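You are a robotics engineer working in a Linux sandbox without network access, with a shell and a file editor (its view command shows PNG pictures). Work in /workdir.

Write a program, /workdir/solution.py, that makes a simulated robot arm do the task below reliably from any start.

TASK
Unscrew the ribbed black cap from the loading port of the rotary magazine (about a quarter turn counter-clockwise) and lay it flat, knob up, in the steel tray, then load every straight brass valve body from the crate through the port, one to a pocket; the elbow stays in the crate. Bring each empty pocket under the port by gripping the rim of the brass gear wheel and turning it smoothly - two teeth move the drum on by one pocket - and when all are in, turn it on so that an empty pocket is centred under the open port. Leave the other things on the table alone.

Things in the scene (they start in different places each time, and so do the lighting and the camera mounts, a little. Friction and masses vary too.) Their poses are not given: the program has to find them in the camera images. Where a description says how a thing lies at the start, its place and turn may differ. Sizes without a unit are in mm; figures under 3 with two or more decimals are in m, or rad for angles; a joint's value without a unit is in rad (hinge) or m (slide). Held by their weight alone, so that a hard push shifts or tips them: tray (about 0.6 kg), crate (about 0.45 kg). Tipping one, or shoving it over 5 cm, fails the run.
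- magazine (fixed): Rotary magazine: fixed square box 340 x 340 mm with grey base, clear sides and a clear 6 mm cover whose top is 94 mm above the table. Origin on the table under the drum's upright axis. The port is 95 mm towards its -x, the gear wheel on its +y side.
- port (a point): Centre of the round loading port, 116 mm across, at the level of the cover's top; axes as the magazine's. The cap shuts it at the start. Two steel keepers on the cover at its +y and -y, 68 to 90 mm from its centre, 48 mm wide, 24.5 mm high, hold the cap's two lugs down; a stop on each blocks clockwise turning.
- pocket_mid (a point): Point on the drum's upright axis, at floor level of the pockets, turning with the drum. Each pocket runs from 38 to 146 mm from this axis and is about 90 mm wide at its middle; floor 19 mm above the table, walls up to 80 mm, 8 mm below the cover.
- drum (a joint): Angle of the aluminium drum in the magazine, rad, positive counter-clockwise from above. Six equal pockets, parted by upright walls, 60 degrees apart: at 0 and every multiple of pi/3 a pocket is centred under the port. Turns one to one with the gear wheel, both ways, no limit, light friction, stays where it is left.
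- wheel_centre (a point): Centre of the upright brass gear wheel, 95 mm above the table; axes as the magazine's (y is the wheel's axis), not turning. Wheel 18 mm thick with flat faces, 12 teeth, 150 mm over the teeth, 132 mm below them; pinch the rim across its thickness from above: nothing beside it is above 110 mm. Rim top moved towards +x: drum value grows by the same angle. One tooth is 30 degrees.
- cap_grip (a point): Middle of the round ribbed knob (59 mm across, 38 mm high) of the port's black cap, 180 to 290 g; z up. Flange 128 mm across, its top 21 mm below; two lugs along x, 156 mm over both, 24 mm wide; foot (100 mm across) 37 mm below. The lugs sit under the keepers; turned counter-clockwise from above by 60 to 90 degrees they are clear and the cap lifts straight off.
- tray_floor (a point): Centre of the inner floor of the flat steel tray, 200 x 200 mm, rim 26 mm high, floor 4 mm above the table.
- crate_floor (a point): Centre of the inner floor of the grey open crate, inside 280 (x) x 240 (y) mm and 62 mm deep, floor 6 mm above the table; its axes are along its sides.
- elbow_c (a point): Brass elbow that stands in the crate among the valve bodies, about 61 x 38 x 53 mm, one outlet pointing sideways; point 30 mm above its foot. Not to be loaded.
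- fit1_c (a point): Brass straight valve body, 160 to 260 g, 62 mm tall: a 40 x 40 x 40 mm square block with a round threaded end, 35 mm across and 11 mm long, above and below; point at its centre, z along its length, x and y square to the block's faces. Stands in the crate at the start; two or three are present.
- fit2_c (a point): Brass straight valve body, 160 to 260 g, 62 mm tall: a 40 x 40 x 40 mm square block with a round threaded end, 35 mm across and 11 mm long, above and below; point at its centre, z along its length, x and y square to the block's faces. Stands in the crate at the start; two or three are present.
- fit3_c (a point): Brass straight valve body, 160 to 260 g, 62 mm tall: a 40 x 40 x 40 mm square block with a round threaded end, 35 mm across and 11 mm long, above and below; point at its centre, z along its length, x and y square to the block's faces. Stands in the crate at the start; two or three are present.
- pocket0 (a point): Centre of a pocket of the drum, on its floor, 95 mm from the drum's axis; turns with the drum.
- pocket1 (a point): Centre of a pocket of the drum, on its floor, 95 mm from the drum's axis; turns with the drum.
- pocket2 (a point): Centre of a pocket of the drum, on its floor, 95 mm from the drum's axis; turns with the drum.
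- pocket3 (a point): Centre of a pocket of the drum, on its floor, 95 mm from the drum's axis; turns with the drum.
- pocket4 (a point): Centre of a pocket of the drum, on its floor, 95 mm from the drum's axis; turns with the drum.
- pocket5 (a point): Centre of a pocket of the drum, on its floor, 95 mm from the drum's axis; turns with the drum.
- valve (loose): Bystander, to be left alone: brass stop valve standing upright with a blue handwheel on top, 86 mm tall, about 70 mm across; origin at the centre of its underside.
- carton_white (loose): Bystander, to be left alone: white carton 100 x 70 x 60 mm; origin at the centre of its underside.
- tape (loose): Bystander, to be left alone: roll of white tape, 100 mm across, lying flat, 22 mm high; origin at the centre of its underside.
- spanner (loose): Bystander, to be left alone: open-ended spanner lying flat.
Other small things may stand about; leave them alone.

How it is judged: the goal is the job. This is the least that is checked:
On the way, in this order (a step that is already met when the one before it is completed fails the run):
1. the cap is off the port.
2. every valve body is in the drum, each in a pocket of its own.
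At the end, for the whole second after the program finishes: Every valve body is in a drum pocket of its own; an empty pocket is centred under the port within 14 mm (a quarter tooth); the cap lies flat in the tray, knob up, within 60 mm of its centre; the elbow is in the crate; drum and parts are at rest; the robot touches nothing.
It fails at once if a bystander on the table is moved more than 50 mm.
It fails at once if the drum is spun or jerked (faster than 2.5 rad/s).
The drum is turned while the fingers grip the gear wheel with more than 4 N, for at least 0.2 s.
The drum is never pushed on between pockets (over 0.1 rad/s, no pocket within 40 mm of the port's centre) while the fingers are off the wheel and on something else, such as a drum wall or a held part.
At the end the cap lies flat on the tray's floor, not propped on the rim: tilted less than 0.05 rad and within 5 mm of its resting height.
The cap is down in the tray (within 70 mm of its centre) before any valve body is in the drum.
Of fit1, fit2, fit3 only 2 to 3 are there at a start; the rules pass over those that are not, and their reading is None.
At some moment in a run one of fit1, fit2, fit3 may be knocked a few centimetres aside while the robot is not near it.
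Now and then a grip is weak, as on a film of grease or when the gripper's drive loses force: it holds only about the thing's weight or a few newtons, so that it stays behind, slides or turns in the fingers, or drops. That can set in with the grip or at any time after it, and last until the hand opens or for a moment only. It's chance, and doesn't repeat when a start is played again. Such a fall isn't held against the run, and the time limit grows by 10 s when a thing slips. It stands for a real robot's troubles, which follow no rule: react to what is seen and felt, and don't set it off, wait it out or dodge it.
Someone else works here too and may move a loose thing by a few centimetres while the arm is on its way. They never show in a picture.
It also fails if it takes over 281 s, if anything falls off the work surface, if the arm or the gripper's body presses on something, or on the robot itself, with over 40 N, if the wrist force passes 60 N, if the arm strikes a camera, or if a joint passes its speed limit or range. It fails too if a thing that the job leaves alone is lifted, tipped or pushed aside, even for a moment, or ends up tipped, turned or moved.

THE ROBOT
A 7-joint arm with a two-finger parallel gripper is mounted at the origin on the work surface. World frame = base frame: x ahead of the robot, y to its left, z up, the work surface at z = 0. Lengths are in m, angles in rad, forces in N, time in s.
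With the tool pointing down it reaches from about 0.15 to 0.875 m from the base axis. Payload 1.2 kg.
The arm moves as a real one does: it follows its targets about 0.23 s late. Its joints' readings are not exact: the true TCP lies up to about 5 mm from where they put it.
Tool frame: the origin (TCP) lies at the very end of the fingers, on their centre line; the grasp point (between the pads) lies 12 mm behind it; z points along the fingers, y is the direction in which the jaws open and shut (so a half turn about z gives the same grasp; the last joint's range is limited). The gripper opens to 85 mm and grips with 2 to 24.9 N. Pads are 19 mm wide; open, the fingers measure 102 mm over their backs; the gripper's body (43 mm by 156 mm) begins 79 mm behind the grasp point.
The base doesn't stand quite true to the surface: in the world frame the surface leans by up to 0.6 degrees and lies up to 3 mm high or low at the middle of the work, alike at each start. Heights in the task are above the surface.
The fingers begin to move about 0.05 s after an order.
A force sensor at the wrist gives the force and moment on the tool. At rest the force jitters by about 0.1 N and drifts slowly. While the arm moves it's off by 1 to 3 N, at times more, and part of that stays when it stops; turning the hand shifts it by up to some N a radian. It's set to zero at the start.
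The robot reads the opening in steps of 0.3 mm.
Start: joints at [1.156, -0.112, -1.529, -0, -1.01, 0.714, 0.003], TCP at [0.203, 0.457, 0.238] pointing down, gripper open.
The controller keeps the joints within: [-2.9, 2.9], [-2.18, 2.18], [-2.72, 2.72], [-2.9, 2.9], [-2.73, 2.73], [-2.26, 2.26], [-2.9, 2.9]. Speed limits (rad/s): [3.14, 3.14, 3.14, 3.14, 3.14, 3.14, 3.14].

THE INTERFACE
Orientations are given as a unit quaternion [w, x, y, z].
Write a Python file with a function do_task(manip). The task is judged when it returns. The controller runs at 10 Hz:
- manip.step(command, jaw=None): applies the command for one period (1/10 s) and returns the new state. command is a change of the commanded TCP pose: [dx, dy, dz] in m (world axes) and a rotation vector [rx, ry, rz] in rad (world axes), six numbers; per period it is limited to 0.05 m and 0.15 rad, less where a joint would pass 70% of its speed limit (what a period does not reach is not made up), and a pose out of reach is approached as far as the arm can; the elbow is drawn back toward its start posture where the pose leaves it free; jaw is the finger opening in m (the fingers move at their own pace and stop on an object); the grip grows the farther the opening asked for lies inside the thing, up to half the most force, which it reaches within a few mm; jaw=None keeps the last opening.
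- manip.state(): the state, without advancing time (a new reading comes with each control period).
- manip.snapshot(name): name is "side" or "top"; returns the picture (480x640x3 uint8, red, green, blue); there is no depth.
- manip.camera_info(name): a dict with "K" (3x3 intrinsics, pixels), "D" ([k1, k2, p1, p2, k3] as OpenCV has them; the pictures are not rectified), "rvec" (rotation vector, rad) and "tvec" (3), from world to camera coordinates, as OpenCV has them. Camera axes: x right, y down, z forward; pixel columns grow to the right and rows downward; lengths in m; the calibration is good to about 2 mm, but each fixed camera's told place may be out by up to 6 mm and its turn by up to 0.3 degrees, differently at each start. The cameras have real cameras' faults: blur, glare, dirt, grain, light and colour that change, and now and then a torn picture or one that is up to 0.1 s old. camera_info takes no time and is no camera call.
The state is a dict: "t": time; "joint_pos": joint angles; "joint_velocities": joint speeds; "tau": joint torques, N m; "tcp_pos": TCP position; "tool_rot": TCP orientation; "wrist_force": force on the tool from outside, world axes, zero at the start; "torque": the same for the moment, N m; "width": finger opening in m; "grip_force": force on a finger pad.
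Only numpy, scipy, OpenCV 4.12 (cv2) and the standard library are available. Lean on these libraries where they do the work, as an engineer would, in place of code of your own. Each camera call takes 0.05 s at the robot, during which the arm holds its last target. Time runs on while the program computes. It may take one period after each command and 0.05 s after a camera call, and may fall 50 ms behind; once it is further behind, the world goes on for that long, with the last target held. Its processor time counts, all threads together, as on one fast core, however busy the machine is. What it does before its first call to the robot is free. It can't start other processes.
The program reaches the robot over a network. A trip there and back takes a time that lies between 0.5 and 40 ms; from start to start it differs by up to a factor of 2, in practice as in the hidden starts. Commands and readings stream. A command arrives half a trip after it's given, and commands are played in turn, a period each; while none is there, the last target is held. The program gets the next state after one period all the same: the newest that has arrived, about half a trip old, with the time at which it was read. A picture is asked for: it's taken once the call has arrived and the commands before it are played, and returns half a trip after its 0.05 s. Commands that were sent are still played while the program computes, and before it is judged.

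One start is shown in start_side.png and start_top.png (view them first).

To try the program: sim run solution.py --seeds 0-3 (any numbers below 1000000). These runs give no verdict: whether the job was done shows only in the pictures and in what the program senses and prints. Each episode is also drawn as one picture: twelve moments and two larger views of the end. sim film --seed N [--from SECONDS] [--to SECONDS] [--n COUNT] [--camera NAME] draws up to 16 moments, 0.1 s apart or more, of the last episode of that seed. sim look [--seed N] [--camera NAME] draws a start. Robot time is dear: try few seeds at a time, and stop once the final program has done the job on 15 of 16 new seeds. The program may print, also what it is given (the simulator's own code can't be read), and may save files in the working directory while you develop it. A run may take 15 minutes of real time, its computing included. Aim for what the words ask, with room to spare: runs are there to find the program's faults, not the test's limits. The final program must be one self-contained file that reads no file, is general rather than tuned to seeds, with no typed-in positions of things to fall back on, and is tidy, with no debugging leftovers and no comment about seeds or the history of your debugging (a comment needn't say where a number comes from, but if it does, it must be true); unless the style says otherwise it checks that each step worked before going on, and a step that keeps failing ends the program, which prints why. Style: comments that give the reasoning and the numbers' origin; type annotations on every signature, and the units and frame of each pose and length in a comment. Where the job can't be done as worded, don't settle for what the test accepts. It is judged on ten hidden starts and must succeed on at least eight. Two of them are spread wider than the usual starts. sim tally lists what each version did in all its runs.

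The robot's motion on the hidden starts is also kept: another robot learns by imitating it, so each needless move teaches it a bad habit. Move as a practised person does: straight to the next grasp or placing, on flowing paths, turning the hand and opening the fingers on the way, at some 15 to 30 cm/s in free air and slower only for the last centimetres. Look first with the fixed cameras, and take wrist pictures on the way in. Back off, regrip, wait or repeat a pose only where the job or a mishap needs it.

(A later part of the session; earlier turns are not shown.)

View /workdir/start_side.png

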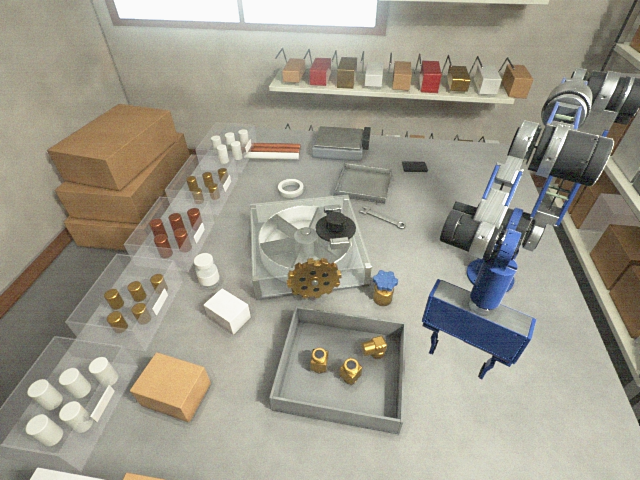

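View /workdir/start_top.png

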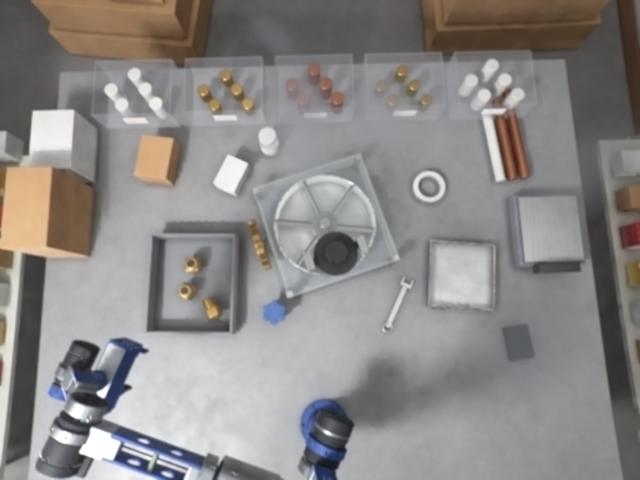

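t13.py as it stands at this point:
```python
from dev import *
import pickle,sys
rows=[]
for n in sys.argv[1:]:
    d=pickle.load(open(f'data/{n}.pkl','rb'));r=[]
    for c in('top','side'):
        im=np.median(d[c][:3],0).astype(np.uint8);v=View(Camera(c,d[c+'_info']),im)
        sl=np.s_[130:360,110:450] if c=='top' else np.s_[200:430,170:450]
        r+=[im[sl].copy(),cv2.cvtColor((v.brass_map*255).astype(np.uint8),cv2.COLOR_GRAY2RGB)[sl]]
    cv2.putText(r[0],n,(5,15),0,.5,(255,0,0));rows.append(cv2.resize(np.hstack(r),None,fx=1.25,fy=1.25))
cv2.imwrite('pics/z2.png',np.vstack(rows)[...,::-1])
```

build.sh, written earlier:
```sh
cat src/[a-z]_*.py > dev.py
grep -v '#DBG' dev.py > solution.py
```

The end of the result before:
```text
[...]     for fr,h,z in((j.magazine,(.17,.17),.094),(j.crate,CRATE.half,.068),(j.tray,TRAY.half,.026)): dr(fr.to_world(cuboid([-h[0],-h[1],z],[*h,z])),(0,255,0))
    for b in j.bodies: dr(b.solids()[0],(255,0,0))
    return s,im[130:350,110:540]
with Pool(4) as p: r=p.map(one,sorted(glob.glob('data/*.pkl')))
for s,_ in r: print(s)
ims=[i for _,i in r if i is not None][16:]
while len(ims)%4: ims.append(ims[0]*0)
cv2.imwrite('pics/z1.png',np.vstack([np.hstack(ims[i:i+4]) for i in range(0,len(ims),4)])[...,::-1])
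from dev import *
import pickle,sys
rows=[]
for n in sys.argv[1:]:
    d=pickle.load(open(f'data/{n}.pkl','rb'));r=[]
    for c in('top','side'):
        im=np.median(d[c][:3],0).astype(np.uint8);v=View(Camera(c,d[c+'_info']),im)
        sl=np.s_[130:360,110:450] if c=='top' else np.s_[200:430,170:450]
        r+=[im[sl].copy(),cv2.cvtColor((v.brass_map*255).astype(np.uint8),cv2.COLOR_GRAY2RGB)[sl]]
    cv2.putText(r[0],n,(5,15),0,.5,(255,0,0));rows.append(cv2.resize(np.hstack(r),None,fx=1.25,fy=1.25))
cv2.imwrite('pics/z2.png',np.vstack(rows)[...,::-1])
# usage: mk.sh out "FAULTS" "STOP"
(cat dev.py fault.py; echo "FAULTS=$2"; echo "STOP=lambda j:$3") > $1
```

```bash
cd /workdir && sed -n 215,395p src/b_vision.py
```

```bash
cd /workdir && sed -n 1,345p src/d_job.py
```

```bash
cd /workdir && sed -n 346,690p src/d_job.py; cat fault.py
```

```bash
cd /workdir && sh build.sh && python3 t13.py h_9fdb16 h_866b66 h_fc8e22
```

```text
    return float(expected + wrap(best[0] - expected, PITCH)) if fit > 0.25 else None


# --------------------------------------------------------------------------- tray and crate

@dataclass
class BoxShape:
    """An open box, m: inner half sizes, wall thickness, heights of floor and rim."""
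    half: Array
    wall: float
    floor_z: float
    rim_z: float


TRAY = BoxShape(np.array([0.097, 0.097]), 0.003, 0.004, 0.026)  # the walls' thickness is measured
CRATE = BoxShape(np.array([0.140, 0.120]), 0.005, 0.006, 0.068)


def box_score(views: Sequence[View], box: Frame, shape: BoxShape, offsets: Array) -> Array:
    """Fit of each wall's rim and of the foot of its visible face, for each world offset (m)."""
    total = 0.0
    for view in views:
        rim, out = rectangle(shape.half + shape.wall / 2, shape.rim_z)
        outside = ((box.to_local(view.camera.centre) - rim[:, :1]) * out).sum(-1, keepdims=True) > 0
        foot = np.where(outside, rectangle(shape.half + shape.wall, 0.0)[0],
                        rectangle(shape.half, shape.floor_z)[0])
        lines = np.array([rim - out * 0.003, rim + out * 0.003, foot])  # a rim has two edges
        lines, across = offsets[..., None, None, None, :] + box.to_world(lines), out @ rot_z(box.yaw).T
        total = total + view.edge(lines, across * 0.003).mean((-1, -2))
        # Lit from above, the rim is a thin bright line; its shadow has edges, but no such line.
        inner, on, outer = (view.light(lines[..., 0, :, :, :] + across * d) for d in (-0.003, 0.003, 0.009))
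        ridge = np.minimum((on - inner).mean(-1), (on - outer).mean(-1))
        total = total + np.sqrt(np.clip(ridge / 0.1, 0.0, 1.0)).mean(-1) / 2
    return total / len(views)


def refine_box(views: Sequence[View], box: Frame, shape: BoxShape) -> tuple[Frame, float]:
    """The box's frame, searched for within 5 cm of `box`, and its fit (0 to 1)."""
    # Each pair of walls answers only to a shift across it, so two line searches cover the plane.
    # Rim, foot and shadow make a bunch of parallel edges; smoothing finds the bunch's middle.
    for reach in (0.06, 0.03):
        for axis in (0, 1):
            line = np.arange(-reach, reach, 0.003)[:, None] * rot_z(box.yaw)[:, axis]
            smooth = gaussian_filter1d(box_score(views, box, shape, line), 1.3, mode="nearest")
            box = Frame(box.origin + line[smooth.argmax()], box.yaw)
        box = max((Frame(box.origin, box.yaw + turn) for turn in np.arange(-2, 3) * reach / 2),
                  key=lambda turned: box_score(views, turned, shape, np.zeros(3)))
    return box, float(box_score(views, box, shape, np.zeros(3)))


def find_box(views: Sequence[View], shape: BoxShape, area: Sequence[float], yaws: Array,
             allowed: Callable[[Array], bool]) -> tuple[Frame, float]:
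    """The best fitting box with an allowed centre (m) in area and about one of yaws; its fit."""
    step = 0.006
    centre = np.array([area[0] + area[1], area[2] + area[3], 0.0]) / 2
    reach = max(area[1] - area[0], area[3] - area[2]) * 0.55 + shape.half.max() + 0.02
    local = plan_grid(around(np.zeros(3), reach), shape.rim_z, step)
    span = np.round((shape.half + shape.wall / 2) / step).astype(int)
    plans = [view.light(local + centre) for view in views]
    guesses = []
    for yaw in yaws:
        # Turn the plan so that the rim would lie along its rows and columns; a long straight
        # edge then survives averaging along its length, and all four must be there.
        turn = cv2.getRotationMatrix2D((reach / step, reach / step), -np.degrees(yaw), 1.0)
        score = np.zeros(local.shape[:2], np.float32)
        for plan in plans:
            turned = cv2.warpAffine(plan, turn, plan.shape, borderMode=cv2.BORDER_REPLICATE)
            walls = 1.0
            for axis in (0, 1):
                slope = np.clip(cv2.Sobel(turned, -1, axis, 1 - axis, ksize=1), -0.2, 0.2)
                length = 2 * span[1 - axis] - 3
                edge = np.abs(cv2.blur(slope, (1, length) if axis else (length, 1)))
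                edge = np.abs(cv2.blur(edge, (3, 1) if axis else (1, 3)))
                walls = walls * np.roll(edge, span[axis], axis) * np.roll(edge, -span[axis], axis)
            score += np.sqrt(np.sqrt(walls))
        for peak in peaks(score, 9, 12):
            place = at_height(Frame(centre, yaw).to_world(local[tuple(peak)]), 0.0)
            if area[0] < place[0] < area[1] and area[2] < place[1] < area[3] and allowed(place):
                guesses.append((score[tuple(peak)], place[0], place[1], yaw))
                break
    if not guesses:
        return Frame(centre, 0.0), 0.0
    fits = [refine_box(views, Frame(np.array([x, y, 0.0]), yaw), shape)
            for _, x, y, yaw in sorted(guesses)[-4:]]
    return max(fits, key=lambda fit: fit[1])


# --------------------------------------------------------------------------- brass parts

def cuboid(low: Sequence[float], high: Sequence[float]) -> Array:
    """The eight corners (m) of an axis-aligned box."""
    return np.array(list(product(*zip(low, high))))


def cylinder(radius: float, low: float, high: float) -> Array:
    """Points (m) on the two end circles of a cylinder along z."""
    return np.vstack([circle(14) * radius + z * UP for z in (low, high)])


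@dataclass
class Shape:
    """A part's outline as convex solids (m, about its resting point)."""
    solids: list[Array]
    period: float  # rad of yaw after which it looks the same


Z_TO_X = [2, 1, 0]  # swaps the axes of a solid, which lays it along x
BODY = [cuboid([-BLOCK / 2] * 3, [BLOCK / 2] * 3), cylinder(END_R, -BODY_LEN / 2, BODY_LEN / 2)]
STANDING = Shape([solid + BODY_LEN / 2 * UP for solid in BODY], np.pi / 2)
LYING = Shape([solid[:, Z_TO_X] + BLOCK / 2 * UP for solid in BODY], np.pi)
ELBOW = Shape([cylinder(0.018, 0.0, 0.022),  # measured, within its 61 x 38 x 53 mm
               cuboid([-0.016, -0.016, 0.020], [0.016, 0.016, 0.053]),
               cylinder(0.016, 0.0, 0.042)[:, Z_TO_X] + 0.036 * UP], 2 * np.pi)


@dataclass(eq=False)
class Part:
    """A brass part: its shape, the frame of its resting point (m, world), the pixels for it."""
    shape: Shape
    frame: Frame
    votes: float
    bore: float = 0.0  # how plainly a bore faces up; over 1 for a standing body
    side: View | None = None  # the side picture in which it was found

    def solids(self) -> list[Array]:
        return [self.frame.to_world(solid) for solid in self.shape.solids]

    def looks_the_same(self, side: View) -> bool:
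        """Whether the side picture shows at its place just what it showed when the part was found."""
        middle = tuple(side.camera.pixels(self.frame.origin + 0.04 * UP))
        was, now = (cv2.getRectSubPix(view.light_map, (21, 25), middle) for view in (self.side or side, side))
        Part.ncc = cv2.matchTemplate(now, was, cv2.TM_CCOEFF_NORMED)[0, 0]  #DBG
        return self.side is not None and cv2.matchTemplate(now, was, cv2.TM_CCOEFF_NORMED)[0, 0] > 0.8


def fill_hull(image: Array, pixels: Array, value: float) -> None:
    """Paint the convex hull of pixels (n, 2) into image, to a sixteenth of a pixel."""
    cv2.fillConvexPoly(image, cv2.convexHull((pixels * 16).astype(np.int32)), value, cv2.LINE_8, 4)


def in_sight(view: View, hiding: Sequence[Array], points: Array) -> Array:
    """1 for each world point (m) that none of the convex solids `hiding` covers in view, else 0."""
    seen = np.ones_like(view.light_map)
    for solid in hiding:
        fill_hull(seen, view.camera.pixels(solid), 0.0)
    return view.camera.sample(seen, points)


class Evidence:
    """A view's vote on each pixel: 1 for brass, -1 for none, 0 where the line of sight is cut."""
    ZOOM = 2  # outlines are drawn this much finer than the picture

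    def __init__(self, view: View, hiding: Sequence[Array], window: Array | None = None) -> None:
        """hiding: convex solids (m) in the way; window: an opening (m) that must be seen through."""
        self.view, self.camera = view, view.camera
        self.weight = 0.3 if view.camera.name == "top" else 1.0  # its colours are smeared
        self.seen = np.full(view.brass_map.shape, float(window is None), np.float32)
        if window is not None:
            fill_hull(self.seen, self.camera.pixels(window), 1.0)
        self.brass = cv2.morphologyEx(view.brass_map, cv2.MORPH_CLOSE, np.ones((3, 3))) * self.seen
        self.blank(hiding)

    def blank(self, solids: Sequence[Array]) -> None:
        """Take no more votes from the pixels that solids (m, world) cover."""
        for solid, image in product(solids, (self.seen, self.brass)):
            fill_hull(image, self.camera.pixels(solid), 0.0)

    def brass_used(self, solids: Sequence[Array]) -> None:
        """Stop the brass of a part that has been found (solids, m) from voting for another."""
        for solid in solids:
            fill_hull(self.brass, self.camera.pixels(solid), 0.4)

    def sees(self, point: Array) -> bool:
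        """Whether a part's width round point (m, world) is in sight."""
        return bool(self.camera.sample(self.seen, point + circle(8) * 0.012).mean() > 0.7)

    def bore(self, near: Array) -> tuple[Array, float]:
        """Foot (m) of a body standing near `near`, and how plain its bore is: over 1 if there is one."""
        step, ring = 0.002, circle(8) * (BORE_R + END_R) / 2
        grid = plan_grid(around(near, 0.035), near[2] + BODY_LEN, step)
        light = self.view.light(grid)
```

```text
# --------------------------------------------------------------------------- choosing a grasp

@dataclass
class Grasp:
    """A grasp from above: the hand's yaw (rad); lengths in m."""
    part: Part
    yaw: float
    height: float  # of the TCP above what the part rests on
    size: float  # of the part between the pads
    room: float  # free beside the fingers when they touch the part
    merit: float

    @property
    def opening(self) -> float:
        """Shares the room evenly between the fingers' inner and outer sides."""
        return min(self.size + float(np.clip(self.room, 0.012, 0.030)), OPEN)


def clearance(points: Array, obstacles: Sequence[Array]) -> Array:
    """Least horizontal gap (m) from points (..., n, 3) to the convex solids that reach up to them."""
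    gap = np.full(points.shape[:-2], np.inf)
    for solid in obstacles:
        if solid[:, 2].max() > points[..., 2].min() - 0.006:  # less the arm's error in height
            sides = ConvexHull(solid[:, :2]).equations
            gap = np.minimum(gap, (points[..., :2] @ sides[:, :2].T + sides[:, 2]).max(-1).min(-1))
    return gap


def best_grasp(part: Part, obstacles: Sequence[Array], easy_yaw: float) -> Grasp:
    """The grasp with room for fingers and hand, square to the block and near easy_yaw (rad)."""
    standing = part.shape is STANDING
    # Standing, the pads take the block just above the centre of mass, so that it hangs straight.
    height = 0.022 if standing else 0.010
    turns = np.arange(0.0, np.pi, np.pi / 12 if standing else np.pi / 2)
    sizes = [float(np.ptp((np.vstack(part.shape.solids) @ rot_z(turn))[:, 1])) for turn in turns]
    frames = [Frame(part.frame.origin + height * UP, part.frame.yaw + turn) for turn in turns]
    fingers = np.array([frame.to_world([[x, side * (size / 2 + y), 0.0] for x, y, side
                                        in product((-0.0095, 0.0, 0.0095), (0.004, 0.011), (-1, 1))])
                        for frame, size in zip(frames, sizes)])
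    body = rectangle((0.024, 0.085), FINGER_LEN)[0].reshape(-1, 3)
    rooms = np.minimum(clearance(fingers, obstacles),
                       2 * clearance(np.array([frame.to_world(body) for frame in frames]), obstacles))
    grasps = []
    for frame, size, room in zip(frames, sizes, rooms):
        turn = wrap(frame.yaw - easy_yaw, np.pi)
        askew = 0.012 + (size - BLOCK) / 5 if size > BLOCK + 0.001 else 0.0
        merit = min(room, 0.024) - askew - 0.005 * abs(turn)
        grasps.append(Grasp(part, easy_yaw + turn, height, size, float(room), float(merit)))
    return max(grasps, key=lambda grasp: grasp.merit)


# --------------------------------------------------------------------------- the job

CLUTTER_Z = 0.100  # m: above the crate, the cover and every bystander (86 mm at most)
HEADROOM = 0.015  # m kept over obstacles: the arm's 5 mm, the table's 3 mm and the lag's corner cutting
HOUSING = cuboid([-MAG_HALF, -MAG_HALF, 0.0], [MAG_HALF, MAG_HALF, COVER_Z])  # m, magazine frame
CAP_GRIP = 0.026  # m from the cap's foot to the TCP: pads on the knob's middle, tips 10 mm off the flange
UNSCREW = np.radians(80.0)  # within the 60 to 90 degrees that free the lugs, with some to spare for slip
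LUGS_FREE = np.radians(55.0)  # 60 degrees, less the reading's error
WHEEL_GRIP = 0.046  # m from the wheel's axis to the TCP: the pads cover the rim, below the teeth
DRUM_TOLERANCE = np.radians(3.0)  # 5 mm at the pocket, of the 14 mm allowed
# m, world: where the arm finds things less where the cameras see them; the mean of trial runs.
ARM_OFFSET = np.array([-0.003, -0.0035, 0.0])
ATTEMPTS = 5  # per step
JOBS = []  #DBG


class Job:
    """What is known of the scene, and the steps that change it."""

    def __init__(self, manip: Any) -> None:
        self.manip = manip
        self.arm = Arm(manip)
        self.pics = []  #DBG
        JOBS.append(self)  #DBG
        self.top, self.side = (Camera(name, manip.camera_info(name)) for name in ("top", "side"))
        views = self.steady_look()
        self.magazine, self.drum = find_magazine(*views)  # the drum angle (rad) is kept unwrapped
        # The drum is read off the wheel's face, unless the side camera has that too nearly edge-on.
        face_shows = wheel_face_score(views[1], self.magazine, np.zeros(3), self.drum) > 0.35
        self.gauge = self.side if face_shows else self.top
        self.pocket = 0  # the drum angle wanted, in pitches
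        self.loaded: list[int] = []  # the value of `pocket` for each loaded body
        self.offset = ARM_OFFSET.copy()  # refined by touch at the cap and the wheel
        self.crate = self.locate_crate(views)
        self.tray = self.locate_tray(views)
        self.first_side = views[1]
        self.tray_views, self.tray_seen = views, self.tray  # a clear look at the tray, and its place then
        self.elbow, self.bodies = self.sort_parts(views)
        self.bystanders: list[Array] = []  # solids (m, world); only a body outside the crate is near one
        self.total = len(self.bodies)
        self.say("mag", self.magazine.origin, self.magazine.yaw, self.drum, find_magazine.fit, "shift", self.top.shift, "crate", self.crate.origin, "tray", self.tray.origin, self.total)  #DBG

    def say(self, *a):  #DBG
        np.set_printoptions(precision=4, suppress=True)  #DBG
        print("%.1f" % self.manip.state()["t"], *["%.3f" % x if isinstance(x, float) else x for x in a])  #DBG
    # ---- looking

    def snapshot(self, camera: Camera) -> Array:
        picture = self.manip.snapshot(camera.name)
        self.pics.append((self.arm.tag, camera.name, self.manip.state(), picture))  #DBG
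        return picture

    def look(self, camera: Camera) -> View:
        return View(camera, self.snapshot(camera))

    def steady_look(self) -> list[View]:
        """The top and side views, each the median of three pictures, which mends a torn one."""
        views = []
        for camera in (self.top, self.side):
            a, b, c = (self.snapshot(camera) for _ in range(3))
            views.append(View(camera, np.maximum(np.minimum(a, b), np.minimum(np.maximum(a, b), c))))
        return views

    def look_from_aside(self) -> list[View]:
        """After a mishap: draw the hand back towards the base, out of both views, and look."""
        self.arm.tag = "aside"  #DBG
        lookout = rot_z(np.clip(bearing(self.arm.target.pos), -0.7, 0.7)) @ [0.24, 0.0, 0.22]
        route = self.route(Pose(lookout, pointing_down(self.arm.yaw)), hang=0.045)  # over what fell, too
        self.fly(route, OPEN)
        self.arm.follow(route.arrive)
        return self.steady_look()

    def wheel_solid(self) -> Array:
        """The wheel with its hub, as a convex solid (m, world)."""
        return self.magazine.to_world(WHEEL + cylinder(WHEEL_R + 0.004, -0.014, 0.014)[:, [0, 2, 1]])

    def locate_crate(self, views: Sequence[View]) -> Frame:
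        """The crate is the box round the brass parts."""
        evidence = [Evidence(view, [self.wheel_solid()]) for view in views]
        tried: list[Array] = []
        crate, best = None, 0.65  # trial pictures gave 0.75 and more
        for spot in brass_spots(evidence, WORK_AREA, CRATE.floor_z):
            if all(flat_distance(spot, other) > 0.2 for other in tried) and identify(evidence, spot, [ELBOW]):
                tried.append(spot)
                box, fit = find_box(views, CRATE, around(spot, 0.13), np.arange(-np.pi / 2, np.pi / 2, 0.09),
                                    lambda _: True)
                self.say("cratefit", fit)  #DBG
                if fit > best and box.covers(spot, CRATE.half):
                    crate, best = box, fit
        if crate is None:
            raise Failure("no crate with brass parts is to be seen")
        return crate

    def locate_tray(self, views: Sequence[View]) -> Frame:
        def free(place: Array) -> bool:
            return (np.hypot(*place[:2]) < 0.86 and not self.crate.covers(place, CRATE.half + 0.08)
                    and not self.magazine.covers(place, MAG_HALF + 0.08))

        tray, fit = find_box(views, TRAY, WORK_AREA, np.arange(-np.pi / 4, np.pi / 4, 0.09), free)
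        self.say("trayfit", fit)  #DBG
        if fit < 0.4:
            raise Failure("the tray is not to be seen")
        return tray

    def crate_evidence(self, views: Sequence[View]) -> list[Evidence]:
        """The views as far as they look into the crate, past the wheel and the arm."""
        hiding = [self.wheel_solid(), *self.arm.solids()]
        mouth = self.crate.to_world(cuboid([*-CRATE.half, CRATE.rim_z], [*CRATE.half, CRATE.rim_z]))
        return [Evidence(view, hiding, mouth) for view in views]

    def parts_in_crate(self, views: Sequence[View], others: Sequence[Shape] = (LYING, ELBOW)) -> list[Part]:
        """The standing bodies, and the parts of the shapes `others`, on the crate's floor."""
        return find_parts(self.crate_evidence(views), around(self.crate.origin, 0.18), CRATE.floor_z,
                          lambda spot: self.crate.covers(spot, CRATE.half), others)

    def sort_parts(self, views: Sequence[View]) -> tuple[Part, list[Part]]:
        """The elbow and the bodies at the start, when all the bodies stand."""
        parts = self.parts_in_crate(views, [ELBOW])
        self.say("parts", [(round(p.bore, 2), round(p.votes)) for p in parts])  #DBG
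        bodies = [part for part in parts if part.shape is STANDING]
        others = sorted((part for part in parts if part.shape is ELBOW), key=lambda part: part.votes)
        if bodies and not others:  # a shadow on the elbow can pass for a faint bore
            others = [min(bodies, key=lambda part: part.bore)]
            bodies.remove(others[0])
        for other in others[:-1]:  # and glare can hide a real one: then the outline decides
            middle = at_height(np.vstack(other.solids()).mean(0), CRATE.floor_z)
            body = fit_outline(self.crate_evidence(views), STANDING, [middle] * len(views))
            if body.votes > max(other.votes, 100):
                bodies.append(body)
        if not others or not 2 <= len(bodies) <= 3:
            raise Failure(f"the crate shows {len(parts)} brass parts, not an elbow and two or three bodies")
        return others[-1], bodies

    def take_stock(self, parts: Sequence[Part]) -> list[Part]:
        """Note which of the parts in the crate is the elbow, and return the rest."""
        def unlikeness(part: Part) -> float:
            return flat_distance(part.frame.origin, self.elbow.frame.origin) + 0.02 * (part.shape is not ELBOW)

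        # A fallen body may look much like it, but the elbow is never moved by more than a few cm.
        odd = [part for part in parts if part.shape is not STANDING and unlikeness(part) < 0.1]
        self.elbow = min(odd, key=unlikeness, default=self.elbow)
        return [part for part in parts if part is not self.elbow]

    def glance_at_crate(self) -> list[Part]:
        """The bodies that one side picture shows for sure in the crate."""
        side = self.look(self.side)
        parts = self.parts_in_crate([side])
        if not self.elbow.looks_the_same(side):
            parts = self.take_stock(parts)
        # One view alone is trusted only with a bore; where nothing has changed, the earlier look stands.
        fresh = [part for part in parts if part.shape is STANDING
                 and flat_distance(part.frame.origin, self.elbow.frame.origin) > 0.03]
        kept = []
        for body in self.bodies:
            alike = [part for part in fresh if flat_distance(part.frame.origin, body.frame.origin) < 0.006
                     and abs(wrap(part.frame.yaw - body.frame.yaw, STANDING.period)) < 0.3]
            if (alike and body.shape is STANDING) or body.looks_the_same(side):
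                kept.append(body)
        return kept + [part for part in fresh
                       if all(flat_distance(part.frame.origin, body.frame.origin) > 0.03 for body in kept)]

    def search_table(self) -> None:
        """After a mishap: find the bodies wherever they lie, be it in the pocket under the port."""
        views = self.look_from_aside()
        self.crate = refine_box(views, self.crate, CRATE)[0]
        reading = read_drum(views[self.gauge is self.side], self.magazine, self.drum)
        self.drum = self.drum if reading is None else reading
        self.bodies = self.take_stock(self.parts_in_crate(views))
        if len(self.bodies) + len(self.loaded) >= self.total:
            return
        port = self.magazine.to_world(PORT)
        self.bystanders = find_stop_valve(views[0], self.arm.solids())
        self.say("valve", [b.mean(0) for b in self.bystanders])  #DBG
        hiding = [self.wheel_solid(), *self.arm.solids(), *self.bystanders]
        hiding += [solid for part in (*self.bodies, self.elbow) for solid in part.solids()]
        hiding += [self.pocket_centre(k) + cylinder(0.035, 0.0, BODY_LEN) for k in self.loaded]
        supports: list[tuple[float, Callable[[Array], bool]]] = [
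            (POCKET_Z, lambda spot: flat_distance(spot, port) < PORT_R),
            (COVER_Z, lambda spot: self.magazine.covers(spot, MAG_HALF + 0.01)),
            (0.0, lambda spot: not (self.magazine.covers(spot, MAG_HALF) or self.crate.covers(spot, CRATE.half)))]
        area = around((port + self.crate.origin) / 2, 0.38)
        crate = self.crate.to_world(cuboid([*-CRATE.half, 0.0], [*CRATE.half, CRATE.rim_z]))
        # If it does not show in both views, it may be behind the magazine or the crate in one.
        for boxes in ([], [self.magazine.to_world(HOUSING), crate]):
            strays = [part for z, allowed in supports for part in
                      find_parts([Evidence(views[0], hiding), Evidence(views[1], hiding + boxes)],
                                 area, z, allowed, [LYING])]
            self.say("strays", [(p.frame.origin, round(p.votes), p.shape is STANDING) for p in strays])  #DBG
            if strays:
                stray = max(strays, key=lambda part: part.votes)
                if stray.frame.origin[2] == POCKET_Z:
                    self.loaded.append(self.pocket)
                else:
                    self.bodies.append(stray)
                return

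    def pocket_centre(self, pocket: int) -> Array:
        """Where a body is set down (m, world) in a pocket: 4 mm outside its middle, where it is wider."""
        radial = rot_z(self.drum - pocket * PITCH) @ (PORT - [0.004, 0.0, 0.0])
        return self.magazine.to_world(radial + POCKET_Z * UP)

    # ---- moving

    def skyline(self, points: Array, radius: float) -> Array:
        """The height (m) to be cleared by a thing of that radius (m) at each of points (..., 3)."""
        local = self.magazine.to_local(points)
        by_port = np.linalg.norm((local - PORT)[..., :2], axis=-1) < 0.095 + radius
        by_wheel = np.all(np.abs(local - WHEEL)[..., :2] < [WHEEL_R + radius, 0.02 + radius], axis=-1)
        return HEADROOM + np.where(by_wheel, WHEEL[2] + WHEEL_R, np.where(by_port, KEEPER_Z, CLUTTER_Z))

    def route(self, goal: Pose, hang: float = 0.0, radius: float = 0.05, creep: tuple[float, float] = (0.0, 0.0),
              end_speed: float = 0.0, over: float = 0.0) -> Route:
        """Out along the tool's axis, over everything in the lowest arch that clears, and in again.

        hang is how far a load reaches below the TCP, and radius how far the fingers or the load
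        reach sideways; `over` is a least height for the TCP at the start of the way in (all m).
        """
        start = self.arm.target
        way, turn = goal.pos - start.pos, turn_between(start, goal)
        if np.linalg.norm(np.cross(way, goal.rot.apply(UP))) < 0.008:  # on the way in already
            points = np.linspace(start.pos, goal.pos + 1e-4 * UP, 80)
            return schedule(points[:1], points[:20], points[20:], start.rot, turn, creep, end_speed)
        ends = []
        for pose, least in ((start, 0.0), (goal, over)):
            back = -pose.rot.apply(UP)
            rise = max(self.skyline(pose.pos, radius) + hang, least) - pose.pos[2]
            ends += [pose.pos + back * max(rise, 0.0) / back[2], back]
        # A load is carried low, so that it has not far to fall.
        roundness = min(0.015 if hang else 0.04, flat_distance(ends[0], ends[2]) / 4)
        for lift in np.arange(roundness + 0.001, 0.2, 0.01):
            fly = arch(*ends, lift)
            if np.all(fly[:, 2] - hang > self.skyline(fly, radius) - 0.003):
                break
        return schedule(line(start.pos, ends[0]), fly, line(ends[2], goal.pos), start.rot, turn, creep, end_speed)

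    def fly(self, route: Route, opening: float) -> None:
        """Take the empty hand along route up to the way in, setting its opening (m) once it is clear."""
        if self.arm.follow(route.leave) is not Outcome.DONE or self.arm.follow(route.fly, opening) is not Outcome.DONE:
            raise Failure("the empty hand ran into something on its way")

    def close_in(self, route: Route, least: float, size: float, opening: float) -> bool:
        """Go in and grip a thing from `least` to `size` wide; if that fails, go back to `opening` (all m)."""
        if self.arm.follow(route.arrive, opening, limit=8.0) is Outcome.DONE:
            self.arm.settle()
            for _ in range(2):
                width = self.arm.grip(least)
                self.say("grip", width, self.arm.state["grip_force"])  #DBG
                if not least - 0.004 < width < size + 0.016:
                    break
                if self.arm.state["grip_force"] > FIRM:
                    return True
                self.arm.release(width + 0.006)  # it feels weak: take hold afresh before lifting
        self.arm.release(opening)
        return False

    # ---- the cap

    def grip_cap(self, cap: Cap, yaw: float) -> bool:
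        """Grip the knob along its axis with the hand at yaw (rad)."""
        self.arm.tag = "tocap"  #DBG
        goal = Pose(cap.foot + self.offset + cap.axis * CAP_GRIP, cap.tilt * pointing_down(yaw))
        route = self.route(goal, creep=(0.0, 0.03), over=goal.pos[2] + KNOB_TOP - CAP_GRIP + HEADROOM)
        self.fly(route, OPEN)
        self.arm.moment = np.zeros(3)
        if self.close_in(route, KNOB_D, KNOB_D, OPEN):
            return True
        # If one fingertip came down on the knob, the knob is further that way than it seems.
        x, y, _ = goal.rot.as_matrix().T
        if abs(self.arm.moment @ x) > 0.15:
            self.offset = self.offset - 0.005 * y * np.sign(self.arm.moment @ x)
        return False

    def twist(self, angle: float) -> None:
        """Turn the gripped knob counter-clockwise by angle (rad)."""
        self.arm.tag = "twist"  #DBG
        # A millimetre up takes the cap's weight, so that it neither rubs nor is held off centre.
        start = Pose(at_height(self.arm.target.pos, self.arm.pose.pos[2] + 0.001), self.arm.target.rot)
        self.arm.follow([Pose(start.pos, Rotation.from_rotvec(a * UP) * start.rot)
                         for a in eased(angle, 1.2)], limit=25.0)
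        self.arm.hold(1)

    def glance_at_seat(self, turned: float) -> tuple[Array | None, float | None]:
        """How far (m, world) the cap sits off the port's centre, and how far (rad) it is unscrewed.

        turned (rad) is what is expected. Either answer is None if the picture does not tell.
        """
        side, hiding = self.look(self.side), self.arm.solids()
        seat = self.magazine.to_world(PORT + CAP_SEAT_Z * UP)
        # Fitting the same arcs in the first picture cancels what the flange's thickness adds.
        (shut, plain), (now, fit) = (find_level_cap(view, seat, 0.015, hiding) for view in (self.first_side, side))
        off_centre, shut_yaw = now.foot - shut.foot, self.magazine.yaw + np.pi / 2
        lugs = find_lugs(side, Cap(seat + off_centre, UP), hiding)
        self.say("seat", now.foot - shut.foot, plain, fit, "lugs", lugs and np.degrees((lugs - self.magazine.yaw - np.pi / 2) % np.pi), float(find_lugs.fit))  #DBG
        if fit < 0.6 * plain or fit < 0.1:
```

```text
            return None, None
        if lugs is not None:
            return off_centre, float((lugs - shut_yaw) % np.pi)
        # Unless glare has whitened the cap or the hand hides them, the lugs are under the keepers.
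        ends = circle(2, shut_yaw + turned)
        flange, tips = (seat + off_centre + FLANGE_TOP * UP + ends * r for r in (FLANGE_R - 0.01, LUG_R))
        plainly_absent = side.light(flange).max() < -0.4 < side.light(tips - ends * 0.006).min()
        return off_centre, 0.0 if plainly_absent and in_sight(side, hiding, tips).min() > 0.5 else None

    def centre_cap(self, off_centre: Array) -> None:
        """Take note of the held cap's offset (m, world): its flange passes the keepers with 4 mm to spare."""
        axis = rot_z(self.magazine.yaw)[:, 1]
        centred = self.arm.pose.pos - off_centre
        # The jaws centre the knob across the keepers, so that way this is the hand's true error.
        self.offset = self.offset + axis * ((centred - self.magazine.to_world(PORT) - self.offset) @ axis)
        self.say("centre", centred - self.magazine.to_world(PORT), self.offset)  #DBG
        # The arm overshoots small moves, so it goes only part of the way, and not for a trifle.
        if abs(off_centre @ axis) > 0.002:
            self.arm.step(Pose(self.arm.target.pos - 0.6 * axis * (off_centre @ axis), self.arm.target.rot))

    def carry_cap(self, lugs: float) -> Outcome:
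        """Lay the held cap in the tray and let go; lugs is their yaw (rad) at the start.

        DONE if it came down at the floor's height, CONTACT if it was stopped, else LOST.
        """
        self.arm.tag = "totray"  #DBG
        least, floor = KNOB_D - 0.008, TRAY.floor_z + CAP_GRIP
        # With the lugs on a diagonal the cap has 33 mm to spare all round instead of 19.
        easy = self.magazine.yaw + np.pi
        rot = pointing_down(easy + wrap(self.arm.yaw + self.tray.yaw + np.pi / 4 - lugs - easy, np.pi / 2))

        def plan(hang: float, creep: float) -> Route:
            goal = Pose(at_height(self.tray.origin + self.offset, floor + 0.005), rot)
            return self.route(goal, hang, LUG_R, (creep, 0.02), FEEL)

        for tries in range(3):
            route = plan(CAP_GRIP + 0.015 * tries, 0.02)  # after a knock, allow for its having sunk
            outcome = self.arm.follow(route.leave + route.fly, limit=9.0, least_width=least)
            if outcome is not Outcome.CONTACT:
                break
            self.say("snag", self.arm.push, self.arm.moment)  #DBG
            if self.arm.push[2] < -5.0:  # the flange has caught under a keeper; the moment tells which
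                along, across = rot_z(self.magazine.yaw).T[:2]
                away = across * np.sign(self.arm.moment @ along) * 0.003
                self.arm.step(Pose(self.arm.target.pos + away, self.arm.target.rot))
        if outcome is Outcome.DONE and self.tray_has_moved():
            route = plan(CAP_GRIP, 0.0)
            outcome = self.arm.follow(route.leave + route.fly, least_width=least)
        if outcome is Outcome.DONE:
            outcome = self.arm.follow(route.arrive, limit=10.0, least_width=least)
        if outcome is Outcome.DONE and self.arm.press_down(0.022, least) is Outcome.LOST:
            outcome = Outcome.LOST
        self.say("cap down", outcome, self.arm.pose.pos[2] - floor)  #DBG
        if outcome is Outcome.DONE and self.arm.pose.pos[2] > floor + 0.008:  # on the rim it is 13 mm up
            outcome = Outcome.CONTACT
        self.arm.release(OPEN)
        return outcome

    def tray_has_moved(self) -> bool:
        """A last look with the cap over the tray; follows the tray if someone has shifted it."""
        views = [self.look(self.top), self.look(self.side)]
        held = self.arm.pose.pos + cylinder(LUG_R + 0.01, -CAP_GRIP, 0.0)
        housing = self.magazine.to_world(HOUSING)
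        seen = self.tray_seen.origin + tray_shift(self.tray_views, views, self.tray_seen,
                                                  [housing, held, *self.arm.solids()])
        self.say("tray", seen - self.tray.origin, tray_shift.fit)  #DBG
        if flat_distance(seen, self.tray.origin) < 0.008:
            return False
        self.tray = Frame(seen, self.tray.yaw)
        return True

    def search_cap(self) -> tuple[Cap | None, float | None]:
        """After a mishap: the cap (None if it lies well in the tray) and its lugs' yaw (rad) if seen."""
        views = self.look_from_aside()
        self.tray = refine_box(views, self.tray, TRAY)[0]
        self.tray_views, self.tray_seen = views, self.tray
        cap, fit = find_cap(views, self.magazine)
        self.say("cap found", cap.foot, cap.axis, fit, self.tray.origin)  #DBG
        if fit < 0.5:
            raise Failure("the cap was dropped and is not to be seen knob up")
        # On the rim it would be tilted by 0.1 rad or more, with its foot 6 mm or more too high.
        if (self.tray.covers(cap.foot, TRAY.half - FLANGE_R - 0.008) and cap.axis[2] > np.cos(0.08)
                and cap.foot[2] < TRAY.floor_z + 0.006):
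            return None, None
        return cap, find_lugs(views[0], cap)

    def bring_cap_to_tray(self, cap: Cap | None) -> None:
        """Unscrew the cap if need be and lay it in the tray; without a given cap, look for it first."""
        seat, shut = self.magazine.to_world(PORT + CAP_SEAT_Z * UP), self.magazine.yaw + np.pi / 2
        turned = UNSCREW if cap is None else 0.0  # rad from shut, so that the lugs' yaw is shut + turned
        misses = 0
        for _ in range(ATTEMPTS + 2):
            if cap is None:
                cap, lugs = self.search_cap()
                if cap is None:
                    return
                turned = turned if lugs is None else (lugs - shut) % np.pi
            seated = flat_distance(cap.foot, seat) < 0.012 and cap.foot[2] < COVER_Z and cap.axis[2] > np.cos(0.1)
            twist = UNSCREW - turned if seated and turned < LUGS_FREE else 0.0
            # On its seat, the twist ends with the jaws across the keepers, as they go at the wheel.
            yaw = np.pi + (self.magazine.yaw - twist if seated else bearing(cap.foot))
            if not self.grip_cap(cap, yaw):
                cap, misses = None, misses + 1
                if misses == 3:
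                    raise Failure("the cap's knob cannot be gripped; it may lie upside down")
                continue
            if twist:
                self.twist(twist)
                turned += twist
            if seated:
                off_centre, seen = self.glance_at_seat(turned)
                if seen is not None and seen < LUGS_FREE:  # a second picture, in case that one was torn
                    off_centre, seen = self.glance_at_seat(turned)
                turned = turned if seen is None else seen
                if turned < LUGS_FREE:  # the knob has turned in the fingers
                    self.arm.release(OPEN)
                    continue
                if off_centre is not None:
                    self.centre_cap(off_centre)
            outcome = self.carry_cap(shut + turned)
            if outcome is Outcome.DONE:
                return
            cap = None
            if seated and flat_distance(self.arm.pose.pos, seat) < 0.04:  # it may just have stayed behind
                self.arm.hold(2)
                off_centre, seen = self.glance_at_seat(turned)
                cap = None if off_centre is None else Cap(seat + off_centre, UP)
                if seen is None and outcome is Outcome.CONTACT:  # the keepers still hold its lugs
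                    turned = np.radians(15.0)
        raise Failure("the cap could not be brought into the tray")

    def check_cap(self) -> None:
        """With the arm at the wheel, make sure that the cap is where it was laid, or fetch it back."""
        for _ in range(2):
            cap, fit = find_level_cap(self.look(self.top), at_height(self.tray.origin, TRAY.floor_z), 0.045)
            self.say("cap check", cap.foot - self.tray.origin, fit)  #DBG
            if fit > 0.12 and self.tray.covers(cap.foot, TRAY.half - FLANGE_R):  # a bare tray gives 0.06
                return
        self.bring_cap_to_tray(None)

    # ---- the drum

    def wheel_pose(self, angle: float) -> Pose:
        """The hand on the rim, pointing at the wheel's axis from `angle` (rad) past the top."""
        roll = Rotation.from_rotvec(rot_z(self.magazine.yaw)[:, 1] * angle)
        return Pose(self.magazine.to_world(WHEEL) + self.offset + roll.apply(WHEEL_GRIP * UP),
                    roll * pointing_down(self.magazine.yaw + np.pi))

    def roll_wheel(self, start: float, angle: float) -> None:
        """Take the gripped rim from start on by angle (both rad), and read where the drum has got to."""
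        poses = [self.wheel_pose(start + a) for a in eased(angle, 0.9)]
        # The holes repeat with the pockets, so a whole pitch of slip would not show at the end.
        # A picture on the way splits the turn into two parts that cannot be mistaken.
        cut = len(poses) * 3 // 5 if abs(angle) > 0.7 else 0
        outcome = self.arm.follow(poses[:cut], limit=25.0)
        midway = self.snapshot(self.gauge) if cut else None
        if outcome is not Outcome.DONE or self.arm.follow(poses[cut:], limit=25.0) is not Outcome.DONE:
            raise Failure("the wheel will not turn")
        self.arm.hold(3)
        if midway is not None:
            angle /= 2
            reading = read_drum(View(self.gauge, midway), self.magazine, self.drum + angle / 2)
            self.drum = self.drum + angle if reading is None else reading
            self.say("mid", np.degrees(self.drum), read_drum.fit)  #DBG
        # It has gone between none and all of the way. A reading off the mark needs a second one.
        readings = []
        for camera in (self.gauge, self.gauge, self.top, self.side):
            reading = read_drum(self.look(camera), self.magazine, self.drum + angle / 2)
            self.say("drum", np.degrees(reading or np.nan), read_drum.fit)  #DBG
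            if reading is not None:
                if any(abs(reading - other) < DRUM_TOLERANCE for other in [self.pocket * PITCH, *readings]):
                    self.drum = reading
                    return
                readings.append(reading)
        raise Failure("the drum's angle cannot be read")

    def turn_drum(self) -> None:
        """Centre an empty pocket under the port: the nearest at first, then always the next."""
        self.pocket += self.pocket in self.loaded
        # Leaning the hand's sweep towards the base keeps a distant wheel within reach.
        middle = -0.17 - float(np.clip(1.5 * (np.hypot(*self.magazine.to_world(WHEEL)[:2]) - 0.68), 0.0, 0.13))
        for _ in range(ATTEMPTS):
            error = self.pocket * PITCH - self.drum
            if abs(error) < DRUM_TOLERANCE:
                return
            self.arm.tag = "towheel"  #DBG
            angle, opening = middle - error / 2, 0.055
            route = self.route(self.wheel_pose(angle), creep=(0.0, 0.025))
            self.fly(route, opening)
            if not self.close_in(route, WHEEL_THICK, WHEEL_THICK, opening):
                continue
            # The pinch pulls the soft arm onto the wheel's true plane, which shows how far
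            # cameras and arm disagree there. Following it takes the side load off the wheel.
            axis = rot_z(self.magazine.yaw)[:, 1]
            self.offset = self.offset + axis * ((self.arm.pose.pos - self.arm.target.pos) @ axis)
            self.say("offset", self.offset @ axis * 1000)  #DBG
            self.arm.tag = "roll"  #DBG
            for _ in range(2):
                self.roll_wheel(angle, error)
                angle, error = angle + error, self.pocket * PITCH - self.drum
                if not DRUM_TOLERANCE < abs(error) < 0.2:  # more than a touch-up means it has slipped
                    break
            self.arm.release(opening)
        if abs(self.pocket * PITCH - self.drum) > DRUM_TOLERANCE:
            raise Failure("the pocket could not be centred under the port")

    # ---- the bodies

    def obstacles(self, part: Part) -> list[Array]:
        """Convex solids (m, world) that the hand must miss in taking part."""
        (x, y), wall = CRATE.half, CRATE.wall
        walls = [cuboid([x, -y, 0], [x + wall, y, CRATE.rim_z]), cuboid([-x, y, 0], [x, y + wall, CRATE.rim_z])]
        keeper = cuboid([-0.024, 0.068, COVER_Z], [0.024, 0.090, KEEPER_Z])
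        half_turn = np.array([-1, -1, 1])
        return [self.wheel_solid(), *self.bystanders,
                *(self.crate.to_world(w * flip) for w in walls for flip in (1, half_turn)),
                *(self.magazine.to_world(s) for s in (HOUSING, PORT + keeper, PORT + keeper * half_turn)),
                *(s for other in (*self.bodies, self.elbow) if other is not part for s in other.solids())]

    def choose_grasp(self) -> Grasp:
        """A stray body first; else the roomiest grasp, and among good ones the nearest."""
        grasps = []
        strays = [part for part in self.bodies if not self.crate.covers(part.frame.origin, CRATE.half)]
        for part in strays or self.bodies:
            # The yaw needed at the port, leaning to the wrist's mid position here to stay in its range.
            easy_yaw = np.pi + 0.7 * self.magazine.yaw + 0.3 * bearing(part.frame.origin)
            grasps.append(best_grasp(part, self.obstacles(part), easy_yaw))
        return max(grasps, key=lambda g: g.merit - 0.03 * flat_distance(g.part.frame.origin, self.arm.target.pos))

    def pick_body(self) -> Grasp | None:
        """Grip one of the bodies, following it if it is moved meanwhile; None if that fails."""
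        for _ in range(3):
            grasp = self.choose_grasp()
            self.arm.tag = "tobody"  #DBG
            part, rest = grasp.part, grasp.part.frame.origin
            self.say("grasp", rest, np.degrees(grasp.yaw), grasp.size, grasp.room, part.shape is STANDING)  #DBG
            goal = Pose(rest + self.offset + grasp.height * UP, pointing_down(grasp.yaw))
            route = self.route(goal, creep=(0.0, 0.035), over=rest[2] + BODY_LEN + 0.06)
            self.fly(route, grasp.opening)
            if self.crate.covers(rest, CRATE.half):
                # A last look, while the fingers are still above the side camera's line of sight.
                seen = self.glance_at_crate()
                self.say("last", [(p.frame.origin - rest, round(np.degrees(wrap(p.frame.yaw - part.frame.yaw, np.pi / 2)))) for p in seen if flat_distance(p.frame.origin, rest) < .06], len(seen), len(self.bodies))  #DBG
                if not any(flat_distance(p.frame.origin, rest) < 0.009 for p in seen):
                    self.bodies = self.glance_at_crate()  # a second picture, in case that one was torn
                    if not self.bodies:
                        return None
                    continue
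            # A block gripped askew may turn square in the closing jaws, or stay as it is.
            return grasp if self.close_in(route, BLOCK, grasp.size, grasp.opening) else None
        return None

    def place_body(self, grasp: Grasp) -> bool:
        """Set the held body down in the pocket under the port; False if it is lost on the way."""
        self.arm.tag = "toport"  #DBG
        floor = POCKET_Z + grasp.height
        slide = 0.0  # m that the body may have sunk in the fingers
        for _ in range(3):
            # The jaws go across the pocket, as at the wheel, unless a wide grip needs its length.
            yaw = self.magazine.yaw + np.pi
            if self.arm.width > BLOCK + 0.008:
                yaw += np.copysign(np.pi / 2, wrap(self.arm.yaw - yaw))
            goal = Pose(at_height(self.pocket_centre(self.pocket) + self.offset, floor + slide + 0.005),
                        pointing_down(yaw))
            route = self.route(goal, grasp.height + slide, 0.045, (0.0, 0.015), FEEL)
            least = min(self.arm.width, BLOCK) - 0.003
            outcome = self.arm.follow(route.leave + route.fly, least_width=least)
            if outcome is Outcome.DONE:
                outcome = self.arm.follow(route.arrive, limit=10.0, least_width=least)
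            if outcome is Outcome.DONE:
                outcome = self.arm.press_down(slide + 0.018, least)
            self.say("body down", outcome, self.arm.pose.pos[2] - floor, self.arm.width)  #DBG
            over_pocket = flat_distance(self.arm.pose.pos, goal.pos) < 0.015
            # That low, its foot is well below the walls' tops, so that it can only be in the pocket.
            if over_pocket and self.arm.pose.pos[2] < floor + 0.04:
                self.arm.release(max(self.arm.width, BLOCK) + 0.009)
                return True
            if outcome is Outcome.LOST:  # stop short, and feel whether the fingers close right through
                self.arm.follow([Pose(self.arm.target.pos + 0.03 * UP, self.arm.target.rot)] * 2)
            if self.arm.width < 2 * END_R - 0.003:
                return False
            slide = 0.025  # it has sunk until the pads hold its round end, or far enough to knock
        raise Failure("the valve body will not go through the port")

    def load_body(self) -> None:
        """Get one more body into the pocket under the port."""
        count, sure = len(self.loaded), True
        for _ in range(ATTEMPTS + 1):
            self.arm.tag = "glance"  #DBG
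            seen = self.glance_at_crate() if sure else []
            self.say("seen", len(seen))  #DBG
            if len(seen) + count >= self.total:
                self.bodies = seen
            else:
                self.search_table()
                if len(self.loaded) > count:
                    return
                if not self.bodies:
                    continue
            grasp = self.pick_body()
            sure = grasp is not None
            if grasp is not None and self.place_body(grasp):
                self.bodies.remove(grasp.part)
                self.loaded.append(self.pocket)
                return
        raise Failure("a valve body could not be found or brought into the drum")

    # ---- the whole

    def run(self) -> None:
        self.bring_cap_to_tray(Cap(self.magazine.to_world(PORT + CAP_SEAT_Z * UP), UP))
        self.turn_drum()
        self.check_cap()
        while len(self.loaded) < self.total:
            self.load_body()
            self.turn_drum()
        self.check_cap()
        self.arm.tag = "end"  #DBG
        above = self.arm.target.pos - 0.08 * self.arm.target.rot.apply(UP)
        route = self.route(Pose(above, self.arm.target.rot))
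        self.arm.follow(route.leave + route.fly + route.arrive)
        self.say("left", len(self.glance_at_crate()), np.degrees(read_drum(self.look(self.side), self.magazine, self.drum) or np.nan))  #DBG
        self.steady_look()  #DBG


def do_task(manip: Any) -> None:
    """Do the job, or print why it had to be given up."""
    try:
        job = Job(manip)
        job.run()
        print(f"done: {len(job.loaded)} valve bodies loaded, an empty pocket under the port")
    except Failure as failure:
        print(f"stopped: {failure}")
    finally:  #DBG
        import pickle, uuid; j = JOBS[-1]; name = uuid.uuid4().hex[:5]; print("log", name)  #DBG
        pickle.dump((j.arm.log, j.pics, {c: manip.camera_info(c) for c in ("top", "side")}), open(f"logs/{name}.pkl", "wb"))  #DBG
# test harness: appended to dev.py; forces drops by opening the jaws at a chosen place
_do=do_task
def do_task(manip):
    class W:
        def __init__(s): s.n=0;s.todo=list(FAULTS);s.until=-1;s.jaw=0.085;s.w=0
        def __getattr__(s,k): return getattr(manip,k)
        def step(s,cmd,jaw=None):
            s.n+=1;j=JOBS[-1]
            if jaw is not None: s.jaw=jaw
            if s.todo and s.n>s.until+10 and s.todo[0][0]==j.arm.tag and s.todo[0][1](j,j.arm.pose.pos):
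                f=s.todo.pop(0);s.until=s.n+f[2];s.w=j.arm.width+.007;j.say('FAULT',f[0],j.arm.pose.pos)
            if not s.todo and STOP(j): raise Failure('test over')
            st=manip.step(cmd,s.w if s.n<s.until else s.jaw)
            return st
    _do(W())
```

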